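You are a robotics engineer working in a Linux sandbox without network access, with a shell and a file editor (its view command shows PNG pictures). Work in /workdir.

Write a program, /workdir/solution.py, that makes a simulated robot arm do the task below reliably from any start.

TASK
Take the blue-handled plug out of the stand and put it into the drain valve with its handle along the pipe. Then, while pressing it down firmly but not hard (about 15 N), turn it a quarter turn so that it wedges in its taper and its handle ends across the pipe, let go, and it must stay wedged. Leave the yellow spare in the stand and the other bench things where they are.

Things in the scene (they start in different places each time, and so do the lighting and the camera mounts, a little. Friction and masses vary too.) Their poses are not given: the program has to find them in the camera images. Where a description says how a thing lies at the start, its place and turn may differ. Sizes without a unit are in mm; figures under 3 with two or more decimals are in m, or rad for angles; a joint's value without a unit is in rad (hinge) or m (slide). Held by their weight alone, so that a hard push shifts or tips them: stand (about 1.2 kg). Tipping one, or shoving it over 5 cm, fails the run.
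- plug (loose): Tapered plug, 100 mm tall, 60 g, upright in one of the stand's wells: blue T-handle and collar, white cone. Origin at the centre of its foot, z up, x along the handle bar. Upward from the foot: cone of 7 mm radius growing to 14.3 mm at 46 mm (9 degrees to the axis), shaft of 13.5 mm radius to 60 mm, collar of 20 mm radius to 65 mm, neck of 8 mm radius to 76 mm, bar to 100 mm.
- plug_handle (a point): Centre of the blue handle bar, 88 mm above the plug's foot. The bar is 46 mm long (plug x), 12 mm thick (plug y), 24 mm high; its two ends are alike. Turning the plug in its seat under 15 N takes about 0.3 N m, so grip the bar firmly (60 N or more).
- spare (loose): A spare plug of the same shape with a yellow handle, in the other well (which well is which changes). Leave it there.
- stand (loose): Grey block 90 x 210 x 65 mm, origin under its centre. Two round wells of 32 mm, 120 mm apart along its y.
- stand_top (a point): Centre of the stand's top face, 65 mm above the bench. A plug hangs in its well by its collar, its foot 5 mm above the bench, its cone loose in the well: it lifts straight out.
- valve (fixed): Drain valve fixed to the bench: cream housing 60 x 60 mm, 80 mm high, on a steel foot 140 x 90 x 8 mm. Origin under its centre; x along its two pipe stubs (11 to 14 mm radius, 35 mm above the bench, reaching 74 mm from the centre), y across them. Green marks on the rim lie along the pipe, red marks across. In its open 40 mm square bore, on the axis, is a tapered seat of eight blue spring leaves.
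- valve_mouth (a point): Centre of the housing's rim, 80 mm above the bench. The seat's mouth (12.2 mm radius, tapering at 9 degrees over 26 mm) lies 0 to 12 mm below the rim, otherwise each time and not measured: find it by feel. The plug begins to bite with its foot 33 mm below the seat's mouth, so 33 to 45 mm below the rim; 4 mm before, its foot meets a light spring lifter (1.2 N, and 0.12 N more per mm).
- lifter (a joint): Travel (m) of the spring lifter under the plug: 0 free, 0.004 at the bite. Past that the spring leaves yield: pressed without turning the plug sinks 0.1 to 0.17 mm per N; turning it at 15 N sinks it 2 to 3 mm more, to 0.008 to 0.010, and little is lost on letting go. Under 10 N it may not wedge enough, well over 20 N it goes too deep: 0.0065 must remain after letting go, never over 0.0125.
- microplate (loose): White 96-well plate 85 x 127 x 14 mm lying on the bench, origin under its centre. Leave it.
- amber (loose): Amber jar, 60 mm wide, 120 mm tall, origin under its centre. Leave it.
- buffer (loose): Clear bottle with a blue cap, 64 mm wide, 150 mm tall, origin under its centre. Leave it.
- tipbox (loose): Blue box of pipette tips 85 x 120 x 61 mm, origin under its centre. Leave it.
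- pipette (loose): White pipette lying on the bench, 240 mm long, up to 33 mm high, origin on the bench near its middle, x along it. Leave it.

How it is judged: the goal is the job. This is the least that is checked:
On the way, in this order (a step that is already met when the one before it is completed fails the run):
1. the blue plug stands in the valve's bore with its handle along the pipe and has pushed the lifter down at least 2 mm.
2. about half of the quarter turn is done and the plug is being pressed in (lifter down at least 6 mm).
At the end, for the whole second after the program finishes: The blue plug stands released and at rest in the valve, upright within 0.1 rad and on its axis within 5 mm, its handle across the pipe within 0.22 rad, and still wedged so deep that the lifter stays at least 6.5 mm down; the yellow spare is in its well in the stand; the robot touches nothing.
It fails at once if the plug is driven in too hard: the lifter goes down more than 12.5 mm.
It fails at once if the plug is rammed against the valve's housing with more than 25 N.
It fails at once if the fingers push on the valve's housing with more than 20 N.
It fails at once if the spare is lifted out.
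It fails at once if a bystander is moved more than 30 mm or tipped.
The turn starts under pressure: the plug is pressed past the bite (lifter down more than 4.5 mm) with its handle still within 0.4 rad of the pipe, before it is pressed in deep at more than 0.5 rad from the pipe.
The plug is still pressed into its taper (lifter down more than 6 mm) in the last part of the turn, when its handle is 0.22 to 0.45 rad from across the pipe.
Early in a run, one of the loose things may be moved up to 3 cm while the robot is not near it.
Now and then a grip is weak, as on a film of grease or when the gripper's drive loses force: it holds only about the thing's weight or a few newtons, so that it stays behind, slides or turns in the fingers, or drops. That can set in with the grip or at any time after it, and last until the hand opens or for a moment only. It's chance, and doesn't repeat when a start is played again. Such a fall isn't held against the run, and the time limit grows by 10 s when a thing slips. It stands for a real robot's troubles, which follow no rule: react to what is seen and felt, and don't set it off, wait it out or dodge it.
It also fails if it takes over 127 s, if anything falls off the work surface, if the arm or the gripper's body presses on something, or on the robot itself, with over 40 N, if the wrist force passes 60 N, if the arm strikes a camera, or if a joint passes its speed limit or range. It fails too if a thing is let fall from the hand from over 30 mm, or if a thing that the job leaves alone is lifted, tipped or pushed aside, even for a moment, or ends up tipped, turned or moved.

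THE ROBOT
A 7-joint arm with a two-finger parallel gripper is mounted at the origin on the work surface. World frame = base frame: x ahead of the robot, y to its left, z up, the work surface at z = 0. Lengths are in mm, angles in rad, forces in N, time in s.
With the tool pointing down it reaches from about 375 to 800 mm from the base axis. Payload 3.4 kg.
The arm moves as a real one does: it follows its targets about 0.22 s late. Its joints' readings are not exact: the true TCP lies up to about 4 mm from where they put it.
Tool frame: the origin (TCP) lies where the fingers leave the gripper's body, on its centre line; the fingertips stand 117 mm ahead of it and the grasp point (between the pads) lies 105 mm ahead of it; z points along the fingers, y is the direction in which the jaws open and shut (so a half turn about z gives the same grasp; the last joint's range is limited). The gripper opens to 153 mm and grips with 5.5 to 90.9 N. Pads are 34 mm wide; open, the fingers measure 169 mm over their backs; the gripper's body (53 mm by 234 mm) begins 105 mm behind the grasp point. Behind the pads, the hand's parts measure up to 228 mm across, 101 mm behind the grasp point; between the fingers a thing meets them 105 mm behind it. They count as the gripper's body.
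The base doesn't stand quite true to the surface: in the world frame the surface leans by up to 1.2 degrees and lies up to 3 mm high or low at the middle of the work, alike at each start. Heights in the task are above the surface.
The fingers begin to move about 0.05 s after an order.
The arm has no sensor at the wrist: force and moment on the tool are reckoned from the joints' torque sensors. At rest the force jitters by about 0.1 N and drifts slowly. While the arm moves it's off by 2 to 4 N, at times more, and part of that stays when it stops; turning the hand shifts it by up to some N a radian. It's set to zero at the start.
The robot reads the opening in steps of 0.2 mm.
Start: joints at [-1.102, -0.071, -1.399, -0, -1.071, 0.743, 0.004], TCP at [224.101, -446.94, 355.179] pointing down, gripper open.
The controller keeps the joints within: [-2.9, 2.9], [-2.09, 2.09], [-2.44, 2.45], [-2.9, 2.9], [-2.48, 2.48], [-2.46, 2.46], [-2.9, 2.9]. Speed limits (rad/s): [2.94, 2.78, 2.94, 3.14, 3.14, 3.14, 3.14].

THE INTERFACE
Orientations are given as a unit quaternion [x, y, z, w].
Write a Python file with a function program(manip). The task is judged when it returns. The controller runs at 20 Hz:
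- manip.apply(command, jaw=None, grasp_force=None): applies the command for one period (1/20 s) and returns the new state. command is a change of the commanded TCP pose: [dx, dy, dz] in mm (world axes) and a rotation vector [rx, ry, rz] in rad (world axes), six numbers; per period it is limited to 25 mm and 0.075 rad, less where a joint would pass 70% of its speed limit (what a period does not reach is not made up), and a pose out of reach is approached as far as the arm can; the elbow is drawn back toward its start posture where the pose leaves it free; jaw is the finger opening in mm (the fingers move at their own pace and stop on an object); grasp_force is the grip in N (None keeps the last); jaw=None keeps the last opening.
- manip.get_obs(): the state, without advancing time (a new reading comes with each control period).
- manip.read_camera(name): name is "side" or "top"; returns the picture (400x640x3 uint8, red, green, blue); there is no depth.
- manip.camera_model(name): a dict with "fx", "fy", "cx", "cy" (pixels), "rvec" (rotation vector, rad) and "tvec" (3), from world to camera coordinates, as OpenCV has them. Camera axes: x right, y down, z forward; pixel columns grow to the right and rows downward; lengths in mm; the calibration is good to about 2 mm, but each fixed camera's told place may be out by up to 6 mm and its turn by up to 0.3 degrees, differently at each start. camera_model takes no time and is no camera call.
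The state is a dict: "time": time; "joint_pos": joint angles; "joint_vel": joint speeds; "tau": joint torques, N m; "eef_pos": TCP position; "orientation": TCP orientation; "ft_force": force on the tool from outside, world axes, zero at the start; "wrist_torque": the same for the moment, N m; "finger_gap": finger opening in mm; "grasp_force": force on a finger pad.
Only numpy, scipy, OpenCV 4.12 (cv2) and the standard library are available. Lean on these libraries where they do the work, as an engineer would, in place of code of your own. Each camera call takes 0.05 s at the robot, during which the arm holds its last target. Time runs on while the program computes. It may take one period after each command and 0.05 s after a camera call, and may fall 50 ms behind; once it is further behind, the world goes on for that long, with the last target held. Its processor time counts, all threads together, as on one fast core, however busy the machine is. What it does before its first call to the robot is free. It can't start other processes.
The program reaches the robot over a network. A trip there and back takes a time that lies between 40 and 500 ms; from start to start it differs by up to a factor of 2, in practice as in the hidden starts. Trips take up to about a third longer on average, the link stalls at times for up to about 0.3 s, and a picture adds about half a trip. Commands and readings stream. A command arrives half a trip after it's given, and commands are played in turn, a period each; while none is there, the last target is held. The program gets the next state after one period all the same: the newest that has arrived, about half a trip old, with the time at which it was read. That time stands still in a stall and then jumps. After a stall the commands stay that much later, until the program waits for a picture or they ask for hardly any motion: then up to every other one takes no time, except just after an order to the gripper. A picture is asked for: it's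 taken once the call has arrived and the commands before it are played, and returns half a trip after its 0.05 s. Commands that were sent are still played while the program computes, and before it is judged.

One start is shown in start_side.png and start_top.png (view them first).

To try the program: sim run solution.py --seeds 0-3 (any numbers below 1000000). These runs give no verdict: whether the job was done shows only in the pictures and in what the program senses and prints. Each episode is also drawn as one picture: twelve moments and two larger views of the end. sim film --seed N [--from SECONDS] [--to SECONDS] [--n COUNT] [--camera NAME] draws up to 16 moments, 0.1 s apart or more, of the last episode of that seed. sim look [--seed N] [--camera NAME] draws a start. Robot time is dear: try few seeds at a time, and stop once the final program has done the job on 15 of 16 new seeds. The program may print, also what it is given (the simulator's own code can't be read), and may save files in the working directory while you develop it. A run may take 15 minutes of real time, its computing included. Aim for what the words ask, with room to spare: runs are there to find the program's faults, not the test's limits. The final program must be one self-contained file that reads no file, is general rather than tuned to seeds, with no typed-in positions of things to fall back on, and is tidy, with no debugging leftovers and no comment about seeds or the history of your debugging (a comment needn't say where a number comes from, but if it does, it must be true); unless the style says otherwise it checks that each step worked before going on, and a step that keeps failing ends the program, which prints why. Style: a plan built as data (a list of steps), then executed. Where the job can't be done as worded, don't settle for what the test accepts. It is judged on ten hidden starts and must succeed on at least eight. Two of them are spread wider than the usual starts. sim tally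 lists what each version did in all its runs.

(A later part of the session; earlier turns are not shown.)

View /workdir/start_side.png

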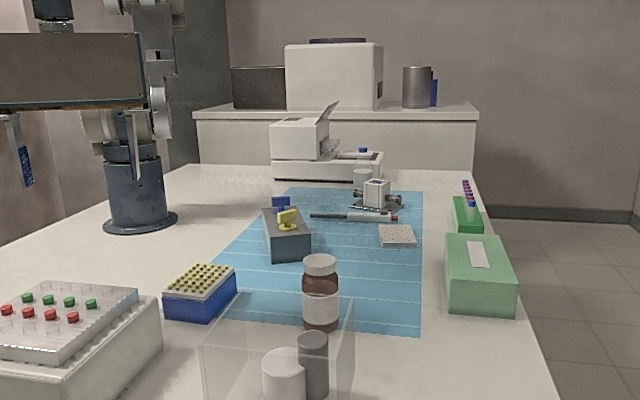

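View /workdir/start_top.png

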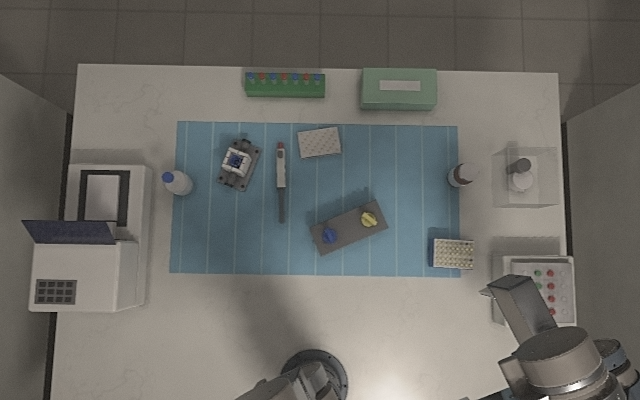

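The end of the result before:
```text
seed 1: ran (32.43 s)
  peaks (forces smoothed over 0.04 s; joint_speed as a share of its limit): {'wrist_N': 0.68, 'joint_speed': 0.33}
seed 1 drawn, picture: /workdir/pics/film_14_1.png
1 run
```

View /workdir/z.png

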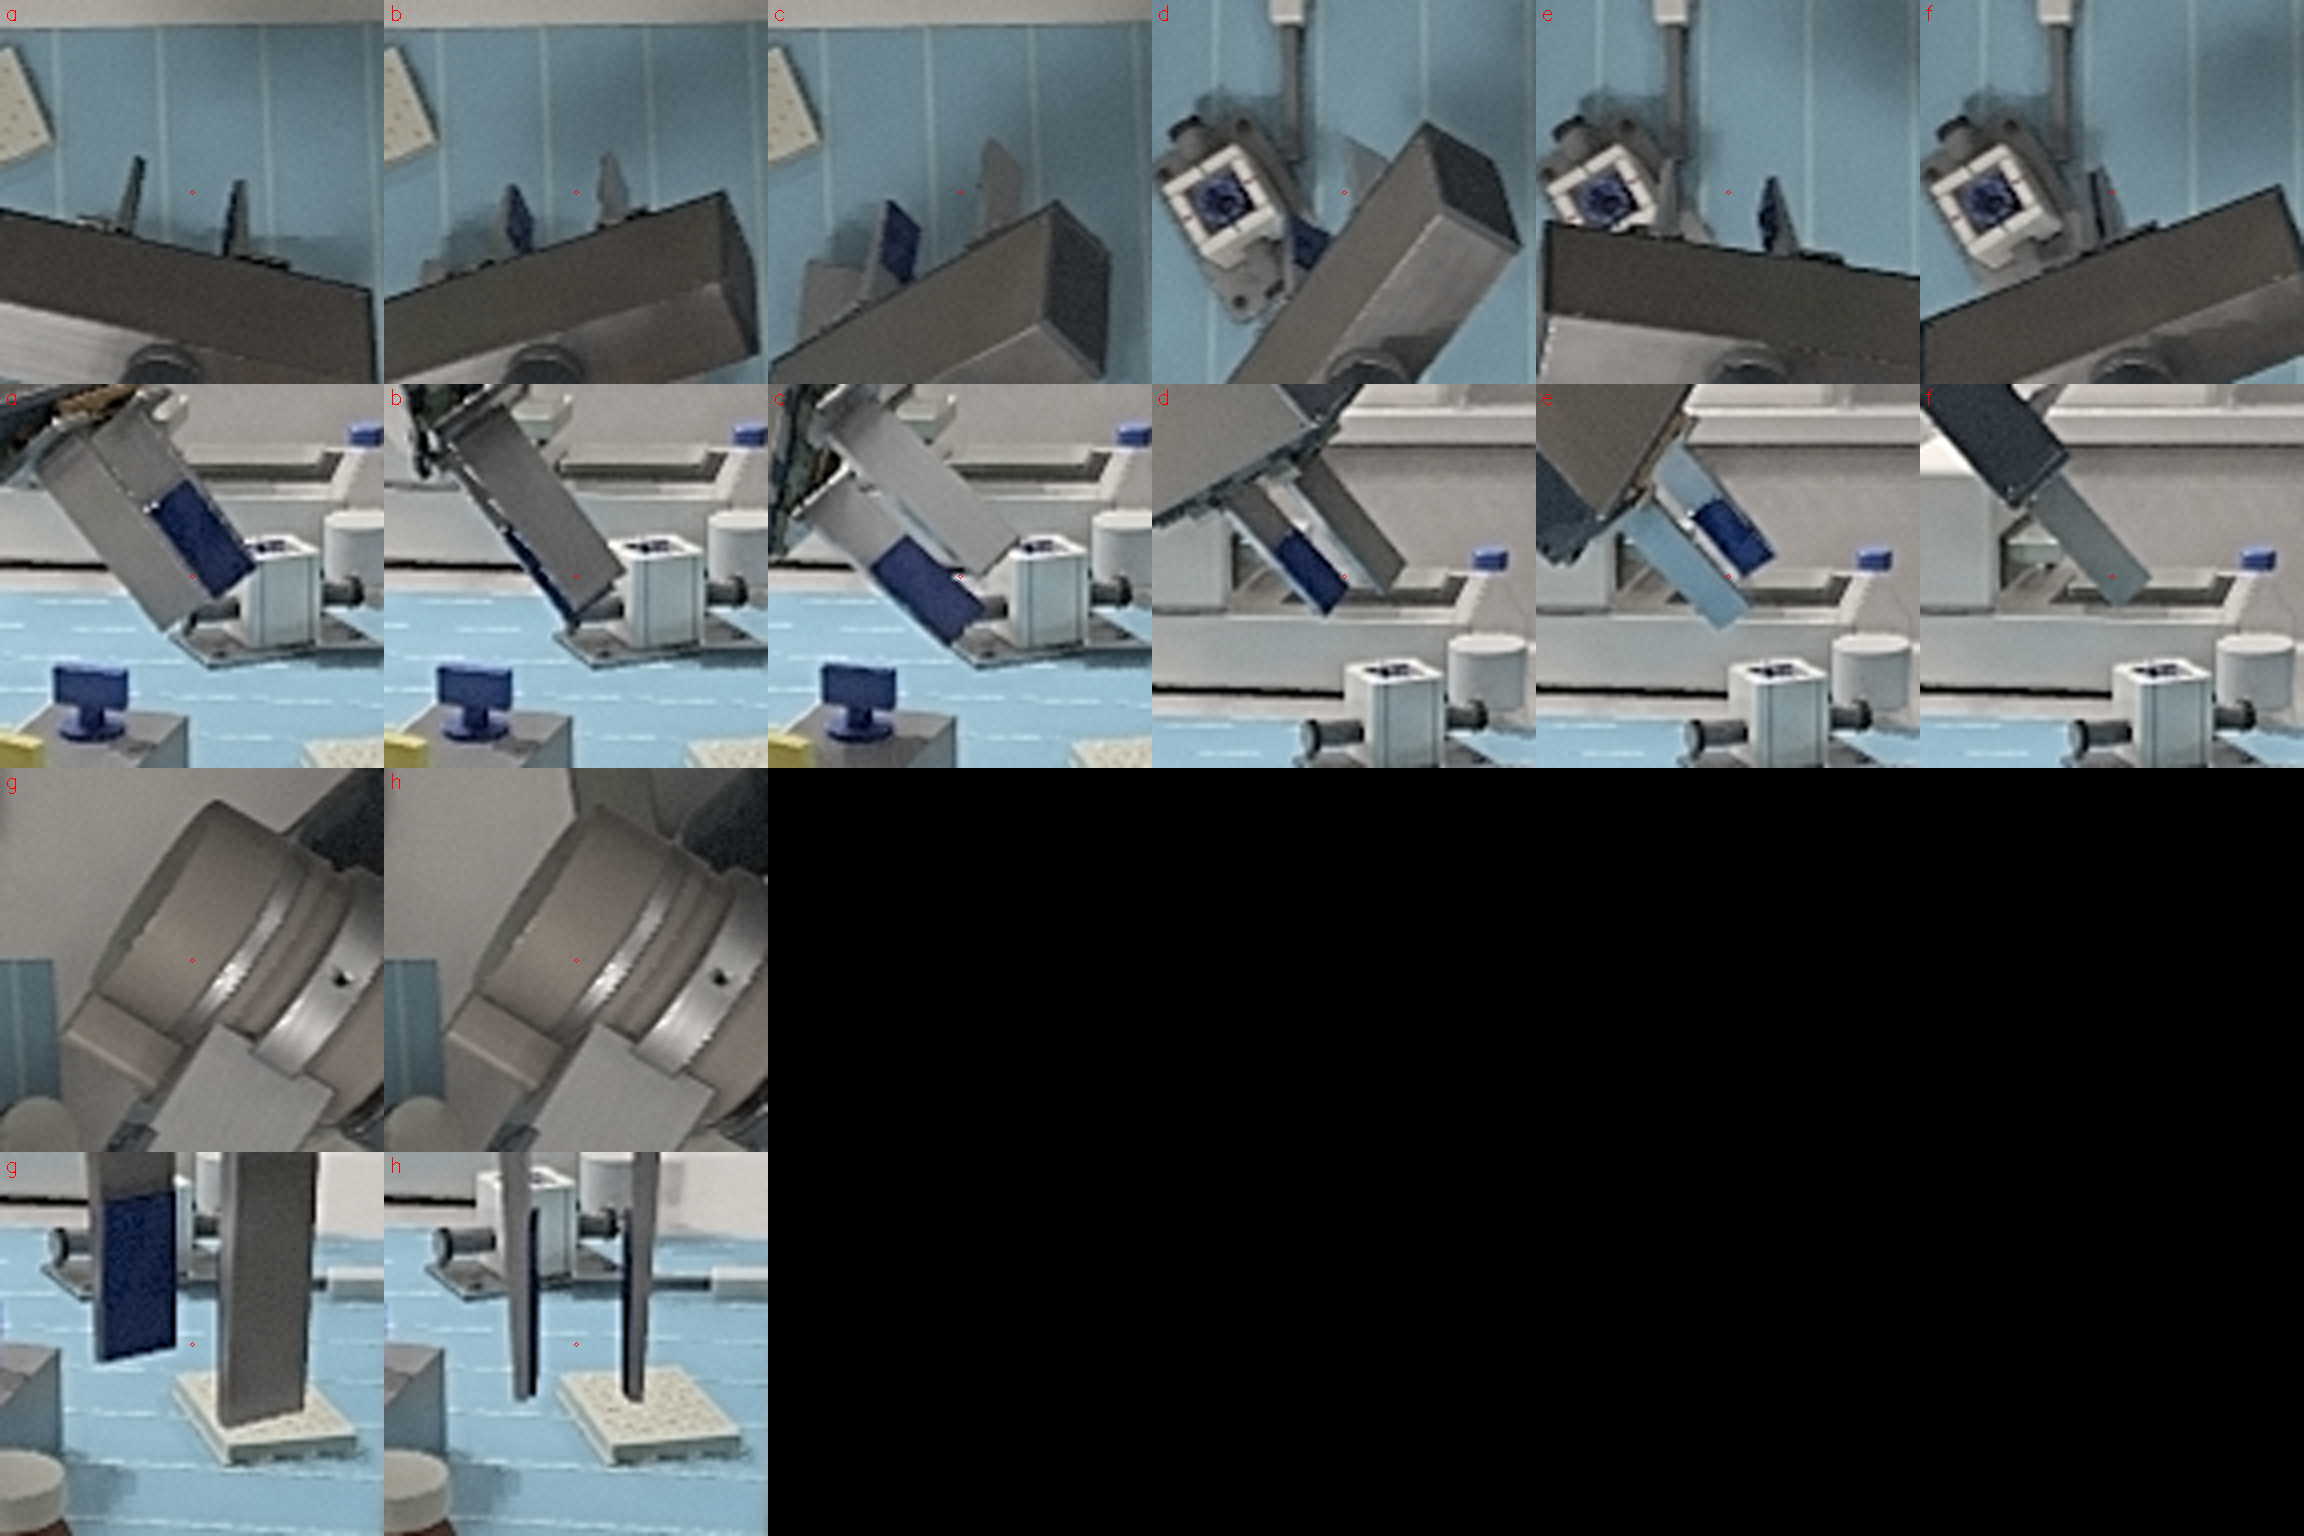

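```bash
cd /workdir; cat > part_vision.py <<'E'
# ---------------------------------------------------------------- geometry

UP = np.array([0.0, 0.0, 1.0])


def rot(vector):
    return cv2.Rodrigues(np.asarray(vector, float))[0]


def rotz(angle):
    return rot([0, 0, angle])


def turn_between(start, end):
    """Rotation vector, in world axes, that takes one orientation to another."""
    return Rotation.from_matrix(end @ start.T).as_rotvec()


def wrap_half(angle):
    """The equivalent angle within a quarter turn, for things whose two ends are alike."""
    return (angle + np.pi / 2) % np.pi - np.pi / 2


def heading(R):
    return np.arctan2(R[1, 0], R[0, 0])


class Solid:
    """A convex solid between two rings of corners."""

    def __init__(self, material, ring0, ring1):
        n = len(ring0)
        self.material = material
        self.corners = np.vstack([ring0, ring1]).astype(float)
        self.faces = [np.arange(n), np.arange(n, 2 * n)]
        self.faces += [np.array([i, (i + 1) % n, n + (i + 1) % n, n + i]) for i in range(n)]
        self.centres = np.array([self.corners[f].mean(0) for f in self.faces])
        a, b, c = self.corners[np.array([f[:3] for f in self.faces]).T]
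        normals = np.cross(b - a, c - a)
        outward = ((self.centres - self.corners.mean(0)) * normals).sum(1)
        self.normals = normals * np.sign(outward)[:, None]
        # Faces that look about the same way share one of six shades.
        axis = np.abs(normals).argmax(1)
        self.shades = 2 * axis + (self.normals[np.arange(len(axis)), axis] > 0)


def rectangle(width, y0, y1, z):
    return [[width / 2, y0, z], [-width / 2, y0, z], [-width / 2, y1, z], [width / 2, y1, z]]


def box(material, sx, sy, z0, z1):
    return Solid(material, rectangle(sx, -sy / 2, sy / 2, z0), rectangle(sx, -sy / 2, sy / 2, z1))


def circle(radius, z, n=16):
    angles = (np.arange(n) + 0.5) * 2 * np.pi / n
    return np.c_[radius * np.cos(angles), radius * np.sin(angles), np.full(n, z)]


def cone(material, r0, r1, z0, z1):
    return Solid(material, circle(r0, z0), circle(r1, z1))


def pipe(material, radius, x0, x1):
    return Solid(material, *(circle(radius, x, 12)[:, [2, 0, 1]] + 35 * UP for x in (x0, x1)))


# The plug's shapes have their origin at the centre of the bar, the valve's at the centre of the rim.
HANDLE = [cone("blue", 20, 20, -28, -23), cone("blue", 8, 8, -23, -12), box("blue", 46, 12, -12, 12)]
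PLUG = HANDLE + [cone("white", 7, 14.3, -88, -42), cone("white", 13.5, 13.5, -42, -28)]
VALVE = [box("steel", 140, 90, -80, -72), box("cream", 60, 60, -72, 0), box("bore", 40, 40, 0, 0.1)]
VALVE += [pipe(m, r, s * a, s * b) for s in (-1, 1) for m, r, a, b in (("pipe", 11, 30, 68), ("flange", 14, 68, 74))]
STAND = [box("grey", 90, 210, -65, 0)]
E
sed -i 's/\[:, \[2, 0, 1\]\] + 35 \* UP/[:, [2, 0, 1]] - 45 * UP/' part_vision.py
cat >> part_vision.py <<'E'


def fingers(gap, g=(30, 60, 3, 7, 11, 33, 12)):
    """The outer part of the fingers, in the tool's axes about the grasp point."""
    solids = []
    for s in (-1, 1):
        face, back = s * gap / 2, s * (gap / 2 + g[2])
        solids.append(Solid("blue pad", rectangle(g[0], face, back, g[6] - g[1]), rectangle(g[0], face, back, g[6])))
        solids.append(Solid("finger", rectangle(g[5], back, face + s * g[4], -58), rectangle(g[5], back, face + s * g[3], g[6])))
    return solids


# ---------------------------------------------------------------- cameras

class Camera:
    """A pinhole camera whose told pose is corrected by sightings of the robot's own hand."""

    def __init__(self, model):
        self.focal = np.array([model["fx"], model["fy"]])
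        self.centre = np.array([model["cx"], model["cy"]])
        self.told_R = rot(model["rvec"])
        self.told_eye = -self.told_R.T @ np.ravel(model["tvec"])
        self.R, self.eye = self.told_R, self.told_eye
        self.sightings = []

    def project(self, points):
        q = (points - self.eye) @ self.R.T
        return q[..., :2] / q[..., 2:] * self.focal + self.centre

    def at_height(self, pixel, z):
        ray = np.append((pixel - self.centre) / self.focal, 1) @ self.R
        return self.eye + ray * (z - self.eye[2]) / ray[2]

    def add_sighting(self, point, pixel, sigma):
        self.sightings.append((point, pixel, sigma))

        def misfit(x):
            self.R, self.eye = rot(x[:3] * 0.003) @ self.told_R, self.told_eye + x[3:] * 4.0
            return np.concatenate([x] + [(self.project(p) - px) / s for p, px, s in self.sightings])

        misfit(least_squares(misfit, np.zeros(6)).x)


class Picture:
    """One picture, with the measures of colour that the searches and fits use."""

    def __init__(self, camera, rgb):
        self.camera, self.rgb = camera, rgb.astype(np.float32)
        self.colour = cv2.cvtColor(self.rgb, cv2.COLOR_RGB2YCrCb) * np.float32([1, 2, 2])
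        self.colour[..., 0] = cv2.GaussianBlur(self.colour[..., 0], (0, 0), 0.7)
        r, g, b = cv2.split(self.rgb)
        level = (r + g + b) / 3 + 20
        self.blue, self.yellow = (b - g) / level, (np.minimum(r, g) - b) / level


def disc(radius):
    return cv2.getStructuringElement(cv2.MORPH_ELLIPSE, (2 * radius + 1, 2 * radius + 1))


def world_corners(bodies):
    return [solid.corners @ R.T + p for shape, R, p in bodies for solid in shape]


def outline(camera, bodies, material=""):
    """Mask of where the bodies (shape, R, p), or their parts of one material, show."""
    mask = np.zeros(PICTURE_SIZE, np.uint8)
    for shape, R, p in bodies:
        for solid in shape:
            if material in solid.material:
                pixels = np.int32(camera.project(solid.corners @ R.T + p) * 16)
                cv2.fillConvexPoly(mask, cv2.convexHull(pixels), 1, cv2.LINE_8, 4)
    return mask


def painting_order(bodies, eye):
    """Indices of the bodies' solids from back to front, judged in the first body's axes."""
    R = bodies[0][1]
    corners = [(c - eye) @ R for c in world_corners(bodies)]
    low, high = np.array([c.min(0) for c in corners]), np.array([c.max(0) for c in corners])
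    space = low[None] - high[:, None]
    axis = np.maximum(space, space.transpose(1, 0, 2)).argmax(2)
    a, b = np.indices(axis.shape)
    hides = np.where(space[a, b, axis] > space[b, a, axis], high[a, axis] > 0, low[a, axis] < 0)
    flat = np.maximum(space, space.transpose(1, 0, 2))[..., 2] > -0.2
    hides = np.where(flat, np.where(space[a, b, 2] > space[b, a, 2], high[a, 2] > 0, low[a, 2] < 0), hides)
    np.fill_diagonal(hides, False)
    order, left = [], list(range(len(corners)))
    while left:
        order.append(min(left, key=lambda i: hides[i, left].sum()))
        left.remove(order[-1])
    return order


LB, CB = 0.7, 1.3
class Patch:
    """The part of a picture around some bodies, compared with a flat-shaded drawing of them.

    The faces' colours are solved for, so that the light does not matter. What lies behind the
    bodies is filled in from around them, or from a picture taken before they came there."""

    FINE = 4        # drawing cells to a pixel
    OUTLIER = 14.0  # colour difference from which a pixel counts less

    def __init__(self, picture, bodies, behind=None, hidden=None, margin=2):
        self.camera = picture.camera
        pixels = self.camera.project(np.vstack(world_corners(bodies)))
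        self.low = np.maximum(pixels.min(0) - margin - 3, 0).astype(int)
        high = np.minimum(pixels.max(0) + margin + 5, PICTURE_SIZE[::-1]).astype(int)
        self.w, self.h = high - self.low
        if min(self.w, self.h) < 8:
            raise StepFailed("what is looked for is out of the picture")
        self.window = np.s_[self.low[1]:high[1], self.low[0]:high[0]]
        self.order = painting_order(bodies, self.camera.eye)

        solids = [solid for shape, _, _ in bodies for solid in shape]
        shown = np.union1d(0, self.draw(bodies))
        self.n = len(shown)
        self.column = np.abs(np.arange(256)[:, None] - shown).argmin(1)
        self.materials = np.array([solids[(label - 1) // 6].material for label in shown[1:]])
        alike = self.materials[:, None] == self.materials
        self.prior = 1.001 * np.eye(self.n - 1) - alike / alike.sum(1)
        rows, columns = np.indices((self.h * self.FINE, self.w * self.FINE)) // self.FINE
        self.cell = (rows * self.w + columns) * self.n

        image = picture.colour[self.window]
        known = np.zeros_like(image) if behind is None else behind.colour[self.window]
        hole = cv2.dilate(np.uint8(self.coverage(bodies)[..., 0] < 0.7), disc(margin))
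        filled = cv2.merge([cv2.inpaint(c, hole, 2, cv2.INPAINT_NS) for c in cv2.split(image - known)])
        self.image, self.backdrop = image.reshape(-1, 3), (known + filled).reshape(-1, 3)
        self.used = np.float32(hole if hidden is None else hole & (hidden[self.window] == 0)).reshape(-1, 1)
        self.weight = self.used

    def draw(self, bodies):
        labels = np.zeros((self.h * self.FINE, self.w * self.FINE), np.uint8)
        parts = [(solid, R, p) for shape, R, p in bodies for solid in shape]
        for i in self.order:
            solid, R, p = parts[i]
            pixels = (self.camera.project(solid.corners @ R.T + p) - self.low + 0.5) * self.FINE - 0.5
            pixels = np.rint(pixels * 16).astype(np.int32)
            facing = (((self.camera.eye - p) @ R - solid.centres) * solid.normals).sum(1) > 0
            for j in np.flatnonzero(facing):
                cv2.fillConvexPoly(labels, pixels[solid.faces[j]], int(1 + 6 * i + solid.shades[j]), cv2.LINE_8, 4)
        return labels

    def coverage(self, bodies):
        """Share of each pixel that the backdrop (first) and each face takes."""
        cells = (self.cell + self.column[self.draw(bodies)]).ravel()
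        count = np.bincount(cells, minlength=self.h * self.w * self.n)
        return np.float32(count).reshape(self.h, self.w, self.n) / self.FINE ** 2

    def difference(self, bodies):
        sharp, parts, colours = self.coverage(bodies), [], []
        for channels, blur in ((np.s_[:1], LB), (np.s_[1:], CB)):   # hue is more blurred than brightness
            share = cv2.GaussianBlur(sharp, (7, 7), blur).reshape(-1, self.n)
            rest = self.image[:, channels] - share[:, :1] * self.backdrop[:, channels]
            weighted = (share[:, 1:] * self.weight).T
            colours.append(np.float32(np.linalg.solve(weighted @ share[:, 1:] + self.prior, weighted @ rest)))
            parts.append(rest - share[:, 1:] @ colours[-1])
        self.colours = np.hstack(colours)
        return np.hstack(parts) * self.used

    def cost(self, difference):
        return np.log1p((difference ** 2).sum(1) / self.OUTLIER ** 2).sum()

    def fit(self, place, x, steps, pull=None, rounds=8):
        """Refines the parameters x of place(x) -> bodies; pull holds each back toward where it began.

        The drawing moves in whole cells, so slopes are taken over the given wide steps."""
        start, steps = np.array(x, float), np.diag(steps)
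        pull = np.zeros(len(start)) if pull is None else np.asarray(pull, float)
        u, difference = np.zeros(len(start)), self.difference(place(start))
        for _ in range(rounds):
            self.weight = self.used / (1 + (difference ** 2).sum(1, keepdims=True) / self.OUTLIER ** 2)
            x, scale = start + u @ steps, np.sqrt(self.weight) / self.OUTLIER
            slopes = np.array([((self.difference(place(x + s)) - self.difference(place(x - s))) * scale).ravel() / 2
                               for s in steps])
            move = -np.linalg.solve(slopes @ slopes.T + np.diag(pull + 0.02),
                                    slopes @ (difference * scale).ravel() + pull * u)
            move /= max(1, np.abs(move).max() / 2)
            trials = [(u + k * move, self.difference(place(x + k * move @ steps))) for k in (0, 1, 2)]
            last = u
            u, difference = min(trials, key=lambda t: self.cost(t[1]) + pull @ t[0] ** 2)
            if np.abs(u - last).max() < 0.08:
                break
        self.misfit = self.cost(difference) / max(self.used.sum(), 1)
        return start + u @ steps


def blue_shift(picture, bodies, reach):
    """The move across the view (mm) that best lays the bodies' blue parts on blue, and how well."""
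    camera, patch = picture.camera, Patch(picture, bodies)
    share = patch.coverage(bodies)[..., 1:][..., np.char.startswith(patch.materials, "blue")].sum(2)
    area = cv2.getRectSubPix(np.clip(picture.blue, 0.1, 0.4), (patch.w + 2 * reach, patch.h + 2 * reach),
                             tuple(patch.low + (np.array([patch.w, patch.h]) - 1) / 2))
    scores = cv2.matchTemplate(area, cv2.GaussianBlur(share, (0, 0), 1.0), cv2.TM_CCOEFF_NORMED)
    _, score, _, best = cv2.minMaxLoc(scores)
    depth = (bodies[0][2] - camera.eye) @ camera.R[2]
    return (np.array(best) - reach) * depth / camera.focal @ camera.R[:2], score
E
cat > head.py <<'E'
import cv2
import numpy as np
from scipy.optimize import least_squares
from scipy.spatial.transform import Rotation
cv2.setNumThreads(1)
PICTURE_SIZE=(400,640)
class StepFailed(Exception): pass
E
cat > dbg.py <<'E'
import cv2,numpy as np
def show(p,bodies,n=200):
    d=p.difference(bodies)
    f=lambda a:np.clip(cv2.cvtColor((a.reshape(p.h,p.w,3)/[1,2,2]).astype(np.float32),cv2.COLOR_YCrCb2BGR)*1.2,0,255)
    a,b=f(p.image),f(p.image-d)
    o=np.hstack([a,b,np.clip(128+3*(a-b),0,255)]).astype(np.uint8)
    return cv2.resize(o,(3*n,n),interpolation=cv2.INTER_NEAREST)
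def sheet(t,cols,name='z.png'):
    t=t+[t[0]*0]*(-len(t)%cols)
    cv2.imwrite(name,np.vstack([np.hstack(t[i:i+cols]) for i in range(0,len(t),cols)]))
E
cat > t2.py <<'E'
exec(open('head.py').read()+open('part_vision.py').read())
from dbg import *
import pickle,time
np.set_printoptions(precision=2,suppress=True,linewidth=170)
t=[]
for f,sel in (('ex2',dict(side='acdegh',top='abc')),('ex1',dict(side=['open','closed90']))):
  d=pickle.load(open(f'data/{f}.pkl','rb'));C={n:Camera(c) for n,c in d['cam'].items()}
  for n,k in(('top',1),('side',2)):
    ref=Picture(C[n],d['shots'][0][k])
    for s in d['shots'][1:]:
        if s[0] not in sel.get(n,[]): continue
        o=s[3];R=Rotation.from_quat(o['orientation']).as_matrix();g=o['eef_pos']+105*R[:,2];pic=Picture(C[n],s[k])
        sh=fingers(o['finger_gap']);t0=time.time()
        m,sc=blue_shift(pic,[(sh,R,g)],8);x=m@C[n].R[:2].T
        pl=lambda x:[(sh,R,g+x[:2]@C[n].R[:2])]
        x0=x
        for i in range(2):
            P=Patch(pic,pl(x),ref);x=P.fit(pl,x,[1,1])
        t1=time.time()-t0;mf=P.misfit
        pl2=lambda x:[(fingers(o['finger_gap'],(*x[2:],12)),R,g+x[:2]@C[n].R[:2])]
        y=P.fit(pl2,[*x,30,60,3,7,11,33],[1]*8,pull=[0,0]+[.1]*6,rounds=15)
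        print(n,s[0],'%.2f'%sc,x0,x,'%.2f %.2f'%(mf,t1),y,'%.2f'%P.misfit);t.append(show(P,pl2(y)))
sheet(t,3)
E
OMP_NUM_THREADS=1 python3 t2.py
```

View /workdir/z.png

```text
top a 0.54 [-5.31  2.66] [-4.69  4.09] 0.17 0.09 [-4.68  3.77 28.   58.82  2.76  7.3  10.69 32.26] 0.16
top b 0.84 [-5.31  5.31] [-6.98  3.84] 0.17 0.11 [-7.05  3.88 31.27 56.58  3.51  8.1  10.65 30.18] 0.16
top c 0.94 [-5.31  5.31] [-6.79  4.41] 0.10 0.12 [-7.1   4.22 31.18 60.21  2.84  8.34 12.65 29.98] 0.09
side a 0.98 [2.12 0.  ] [2.62 1.06] 0.25 0.11 [ 2.91  1.1  30.93 60.71  1.69  7.08 11.22 32.7 ] 0.22
side c 0.97 [0. 0.] [1.44 0.45] 0.30 0.10 [ 1.92  0.42 28.97 60.36  9.96  9.57 15.09 32.38] 0.21
side d 0.97 [2.86 0.  ] [4.05 0.43] 0.33 0.11 [ 4.2   0.56 28.68 58.7   3.63  8.23 11.88 32.3 ] 0.30
side e 0.96 [2.86 0.  ] [ 3.82 -0.03] 0.35 0.08 [ 4.09 -0.1  28.46 60.36  2.72  8.   12.   31.7 ] 0.33
side g 0.98 [0.   1.45] [0.93 1.92] 0.30 0.16 [ 0.9   2.01 28.82 61.25  3.57  8.32 11.62 32.74] 0.25
side h 0.62 [1.45 2.9 ] [1.19 2.4 ] 0.43 0.12 [ 1.18  2.05 29.55 60.69  2.77  7.33 11.13 38.52] 0.36
side closed90 0.66 [-4.08  4.08] [-3.52 -0.47] 0.38 0.08 [-3.33 -0.75 24.61 60.95  3.89  8.1  10.19 32.16] 0.29
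side open 0.96 [-2.04 -2.04] [-3.37 -1.57] 0.16 0.10 [-3.41 -1.64 30.2  60.08  3.99  6.79 10.45 33.21] 0.15
```

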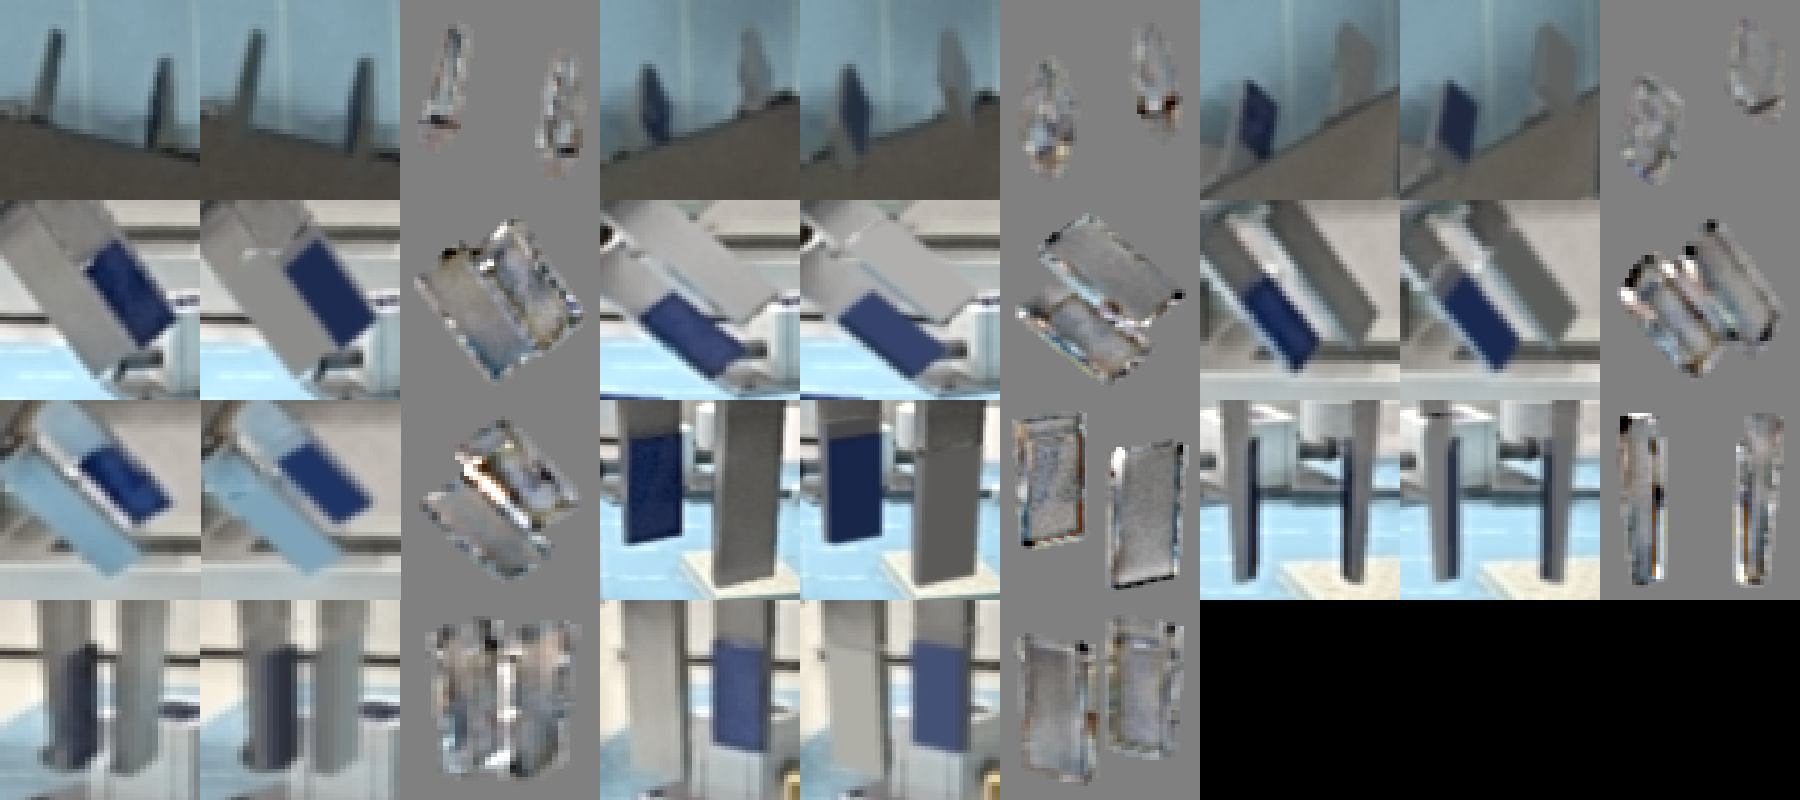

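```bash
cd /workdir; cat > t3.py <<'E'
exec(open('head.py').read()+open('part_vision.py').read())
import pickle
np.set_printoptions(precision=3,suppress=True,linewidth=170)
L=[l for f in('ex1','ex2') for l in pickle.load(open(f'data/{f}.pkl','rb'))['log']]
O=[l[3] for l in L if l[0] in('go','down','carry')]
R=Rotation.from_quat([o['orientation'] for o in O]).as_matrix();F=np.array([o['ft_force'] for o in O]);T=np.array([o['wrist_torque'] for o in O]);Q=np.array([o['joint_pos'] for o in O]);P=np.array([o['eef_pos'] for o in O])
v=R[:,2,2]<-.999
def res(x,m,az=True):
    a=Q[m,0];r=R[m]@x[:3]+np.c_[x[3]*np.cos(a)-x[4]*np.sin(a),x[3]*np.sin(a)+x[4]*np.cos(a),0*a]
    return T[m]-np.cross(r,F[m])
for m in (v,np.ones(len(v),bool)):
    s=least_squares(lambda x:res(x,m).ravel(),np.zeros(5));print(s.x,res(s.x,m).std(0),np.abs(res(s.x,m)).max(0),T[m].std(0),F[m].std(0))
# kinematics
q0=Q[0]
def fk(x,q):
    Rr=np.tile(np.eye(3),(len(q),1,1));p=np.zeros((len(q),3))
    for j in range(7):
        w=x[6*j:6*j+3];w=w/np.linalg.norm(w);c=x[6*j+3:6*j+6]*100
        Rj=Rotation.from_rotvec(q[:,j:j+1]*w).as_matrix()
        p=p+np.einsum('nij,nj->ni',Rr,c-Rj@c);Rr=Rr@Rj
    return Rr@R0,p+Rr@P0
R0=rotz(-q0[0])@R[0];P0=rotz(-q0[0])@P[0];dq=Q-q0;dq[:,0]=Q[:,0]
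def r2(x):
    a,b=fk(x,dq[::6]);return np.r_[(b-P[::6]).ravel(),300*(a-R[::6]).ravel(),.01*(x-x0),[10*(np.linalg.norm(x[6*j:6*j+3])-1) for j in range(7)]]
best=None
import itertools
for s in itertools.product((1,-1),repeat=4):
    x0=np.array([[0,0,1,0,0,0],[0,s[0],0,0,0,3],[0,-s[0],0,0,0,7],[s[1],0,0,2,0,7],[0,s[2],0,4,0,7],[0,-s[2],0,5,0,6],[0,0,s[3],5,0,4]],float).ravel()
    r=least_squares(r2,x0,max_nfev=25)
    if best is None or r.cost<best.cost: best=r
    if r.cost<20:break
print(best.cost,P0,R0);print(best.x.reshape(7,6));print(Q.min(0),Q.max(0))
pickle.dump((best.x,R0,P0,q0),open('data/kin.pkl','wb'))
E
OMP_NUM_THREADS=1 python3 t3.py
```

View /workdir/pics/film_14_1.png

```text
[-0.033  0.056  0.117 -0.023 -0.004] [0.158 0.067 0.071] [0.75  0.227 0.398] [0.193 0.27  0.122] [1.856 2.278 0.907]
[ 0.042  0.009  0.088 -0.099  0.069] [0.289 0.44  0.142] [0.781 1.07  0.515] [0.299 0.635 0.144] [2.301 2.521 0.997]
0.0006544454636669247 [499.94   -1.83  355.006] [[-1.     0.004 -0.001]
 [ 0.004  1.     0.   ]
 [ 0.001  0.    -1.   ]]
[[-0.     0.     1.    -0.    -0.    -0.   ]
 [ 0.     1.     0.     0.     0.     3.096]
 [-0.    -1.    -0.    -0.212  0.     6.104]
 [ 0.971  0.     0.24   2.081  0.085  6.672]
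 [ 0.    -1.    -0.     4.067 -0.     7.164]
 [-0.     1.     0.     5.001 -0.     6.145]
 [-0.001  0.    -1.     5.    -0.018  4.   ]]
[-1.102 -0.783 -2.343 -0.498 -1.162 -0.238 -2.219] [ 0.716  1.111 -0.179  0.484 -0.257  1.583  0.61 ]
```

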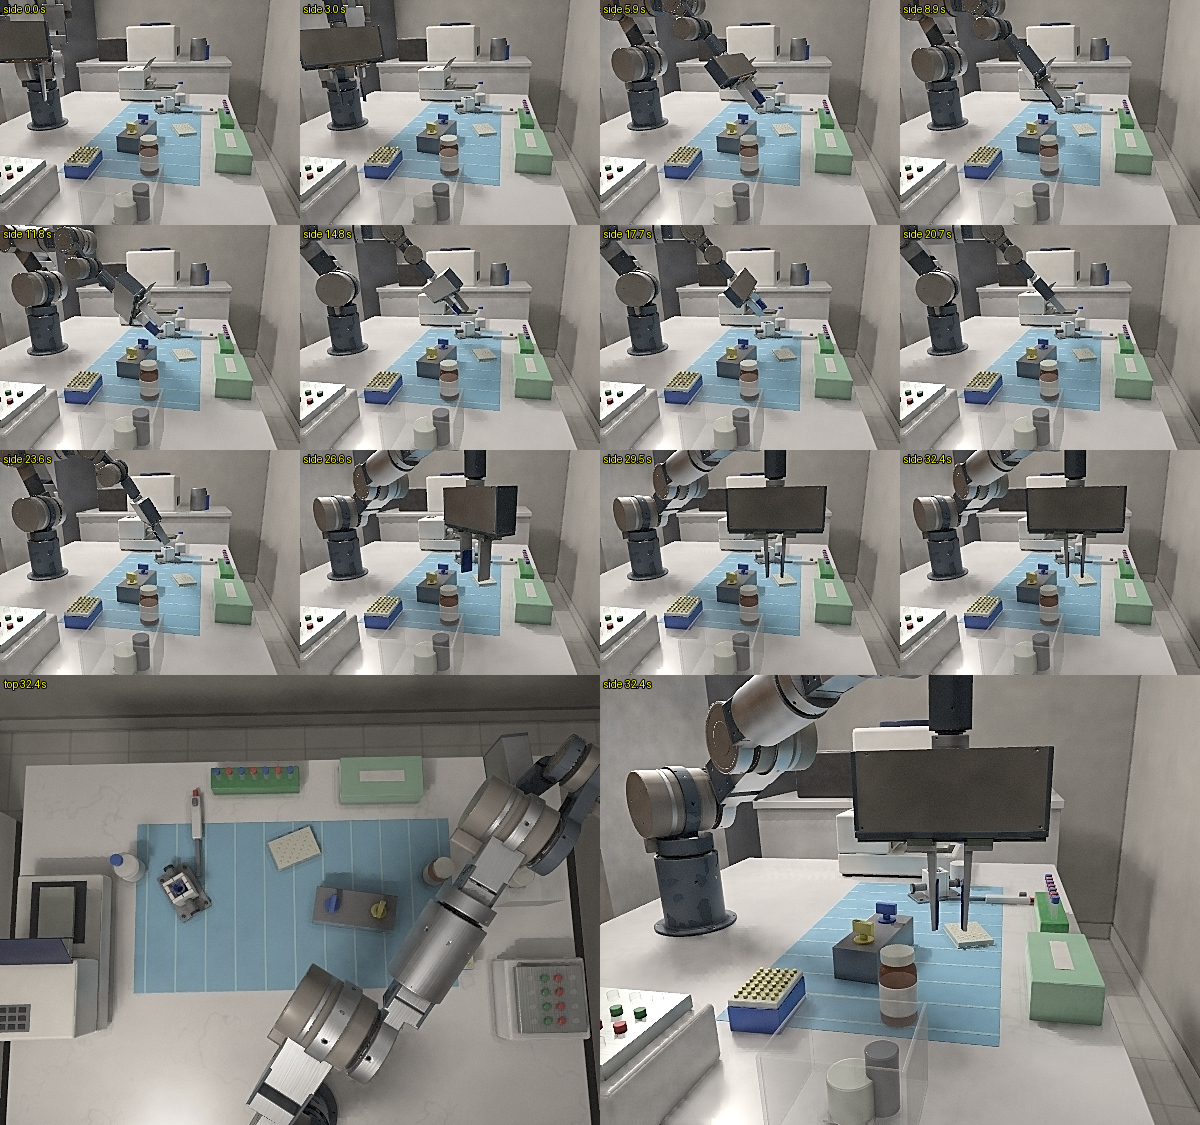

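```bash
cd /workdir; cat > kin.py <<'E'
import pickle,numpy as np
from scipy.spatial.transform import Rotation
from scipy.optimize import least_squares
x,R0,P0,q0=pickle.load(open('/workdir/data/kin.pkl','rb'))
def fk(q):
    dq=q-q0;dq[0]=q[0];Rr=np.eye(3);p=np.zeros(3);js=[]
    for j in range(7):
        w=x[6*j:6*j+3];w=w/np.linalg.norm(w);c=x[6*j+3:6*j+6]*100
        Rj=Rotation.from_rotvec(dq[j]*w).as_matrix();js.append(p+Rr@c);p=p+Rr@(c-Rj@c);Rr=Rr@Rj
    return Rr@R0,p+Rr@P0,js
def ik(g,R,q=None):
    q=q0.copy() if q is None else q
    def r(q):
        a,b,_=fk(q);return np.r_[b+105*a[:,2]-g,300*Rotation.from_matrix(a@R.T).as_rotvec(),.3*(q-q0)[1:6]]
    s=least_squares(r,q);return s.x,np.abs(s.fun[:6]).max()
E
cat > t4.py <<'E'
exec(open('head.py').read()+open('part_vision.py').read())
from kin import *
np.set_printoptions(precision=3,suppress=True,linewidth=170)
for f in('ex1','ex2'):
  O=[l[3] for l in pickle.load(open(f'data/{f}.pkl','rb'))['log'] if l[0] in('go','down','carry')]
  R=Rotation.from_quat([o['orientation'] for o in O]).as_matrix();F=np.array([o['ft_force'] for o in O]);T=np.array([o['wrist_torque'] for o in O]);Q=np.array([o['joint_pos'] for o in O])
  v=np.flatnonzero(R[:,2,2]<-.9995); v=v[v>len(O)/2] if f=='ex2' else v
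  Z=Rotation.from_rotvec(np.outer(Q[v,0],[0,0,1])).inv();A=np.c_[Z.apply(F[v]),np.ones(len(v))];B=Z.apply(T[v])
  c=np.linalg.lstsq(A,B,rcond=None)[0];print(c,(B-A@c).std(0))
  for i in v[::25]: print(Q[i,[0,6]],F[i],T[i])
def down(yaw): return rotz(yaw+np.pi)@np.diag([1,-1,-1.])
for g in ([600,-150,170],[640,-170,210],[680,-170,210],[640,200,210],[680,200,210]):
  for tilt in(.9,1.0):
    g=np.array(g,float);R=rotz(np.arctan2(g[1],g[0]))@rot([0,-tilt,0])@down(.9)
    print(g,tilt,*ik(g,R,np.r_[0,q0[1:]]))
for r in (350,375,400,750,800):print(r,*ik(np.array([r,0,120.]),down(0),np.r_[0,q0[1:]]),*ik(np.array([r,0,210.]),down(0),np.r_[0,q0[1:]]))
E
python3 t4.py
```

```text
[[ 0.004 -0.153 -0.056]
 [ 0.15   0.011 -0.011]
 [ 0.033 -0.037  0.007]
 [-0.001  0.007 -0.005]] [0.012 0.019 0.045]
[-1.102  0.004] [ 0.088 -0.072 -0.013] [-0.003 -0.014 -0.003]
[-1.018  0.011] [-0.492  0.053  0.945] [ 0.003  0.025 -0.002]
[-0.62   0.034] [-0.045 -0.632 -0.007] [-0.083 -0.024 -0.027]
[-0.431  0.009] [ 0.822 -1.19   0.291] [-0.173 -0.127 -0.074]
[-0.431 -0.398] [ 2.291 -2.431  0.521] [-0.35  -0.362 -0.193]
[-0.431 -1.353] [ 3.013 -0.072  0.859] [ 0.058 -0.473 -0.181]
[-0.431 -2.002] [3.985 2.428 0.821] [ 0.41  -0.583 -0.269]
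[-0.431 -1.843] [5.264 1.38  0.626] [ 0.242 -0.784 -0.303]
[-0.431 -1.   ] [ 3.582 -0.619 -0.61 ] [-0.11  -0.533 -0.205]
[-0.431 -0.143] [ 1.731 -0.513  1.095] [-0.068 -0.315 -0.062]
[-0.431  0.009] [ 1.509 -0.618  1.93 ] [-0.073 -0.313 -0.065]
[-0.431  0.009] [ 1.599 -1.09  -2.971] [-0.199 -0.103 -0.079]
[-0.338  0.021] [ 3.096 -1.433 -0.154] [-0.196 -0.499 -0.112]
[0.091 0.155] [ 3.431 -1.909 -0.638] [-0.299 -0.494 -0.215]
[0.197 0.176] [ 3.499 -1.463 -0.434] [-0.222 -0.528 -0.189]
[ 0.197 -0.571] [ 4.144 -1.017 -0.637] [-0.161 -0.623 -0.248]
[ 0.197 -1.374] [ 5.795  0.237 -0.391] [ 0.05  -0.875 -0.273]
[[-0.002 -0.041 -0.031]
 [ 0.021  0.005 -0.045]
 [-0.078  0.027 -0.018]
 [ 0.017 -0.072 -0.256]] [0.009 0.012 0.045]
[-0.563 -1.244] [0.542 7.173 0.69 ] [ 0.139  0.051 -0.563]
[-0.569 -1.441] [ 0.852  6.301 -1.253] [ 0.23  -0.121 -0.402]
[ 600. -150.  170.] 0.9 [-0.235 -0.69  -2.345 -0.014 -0.818 -0.232 -0.882] 0.0007843655665393279
[ 600. -150.  170.] 1.0 [-0.23  -0.769 -2.453 -0.029 -0.81  -0.352 -0.866] 0.0008391972881040506
[ 640. -170.  210.] 0.9 [-0.252 -0.55  -2.187 -0.01  -0.752 -0.148 -0.887] 0.0006719779390734224
[ 640. -170.  210.] 1.0 [-0.25  -0.625 -2.3   -0.019 -0.724 -0.257 -0.878] 0.0007311367933314259
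[ 680. -170.  210.] 0.9 [-0.238 -0.405 -2.092 -0.01  -0.683 -0.129 -0.888] 0.0006092741319733266
[ 680. -170.  210.] 1.0 [-0.236 -0.469 -2.204 -0.018 -0.642 -0.236 -0.879] 0.0006667269070810948
[640. 200. 210.] 0.9 [ 0.31  -0.518 -2.167 -0.01  -0.736 -0.144 -0.887] 0.0006652614562091579
[640. 200. 210.] 1.0 [ 0.313 -0.591 -2.28  -0.019 -0.704 -0.252 -0.878] 0.0007392363485909569
[680. 200. 210.] 0.9 [ 0.292 -0.376 -2.072 -0.01  -0.671 -0.125 -0.888] 0.0006056587782469967
[680. 200. 210.] 1.0 [ 0.294 -0.439 -2.184 -0.018 -0.628 -0.232 -0.879] 0.0006790743603001709
350 [ 0.005 -0.506 -1.993  0.    -1.23   0.425  0.005] 0.0004458135758329754 [ 0.005 -0.514 -1.811  0.    -1.281  0.563  0.005] 0.00033599379698913114
375 [ 0.005 -0.426 -1.94   0.    -1.183  0.444  0.005] 0.0003902115044249096 [ 0.005 -0.439 -1.763  0.    -1.239  0.578  0.005] 0.0002904769107675946
400 [ 0.005 -0.346 -1.883  0.    -1.141  0.464  0.005] 0.000336711948337871 [ 0.005 -0.364 -1.712  0.    -1.199  0.595  0.005] 0.0002443914906515304
750 [ 0.002  0.71  -0.804 -0.    -0.667  0.962  0.002] 0.0007997577577707666 [ 0.002  0.696 -0.665 -0.    -0.644  1.136  0.002] 0.001059955930107076
800 [ 0.002  0.899 -0.57  -0.    -0.535  1.138  0.002] 0.001426584571732767 [ 0.002  0.908 -0.414 -0.    -0.463  1.357  0.002] 0.0020806343177538246
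```

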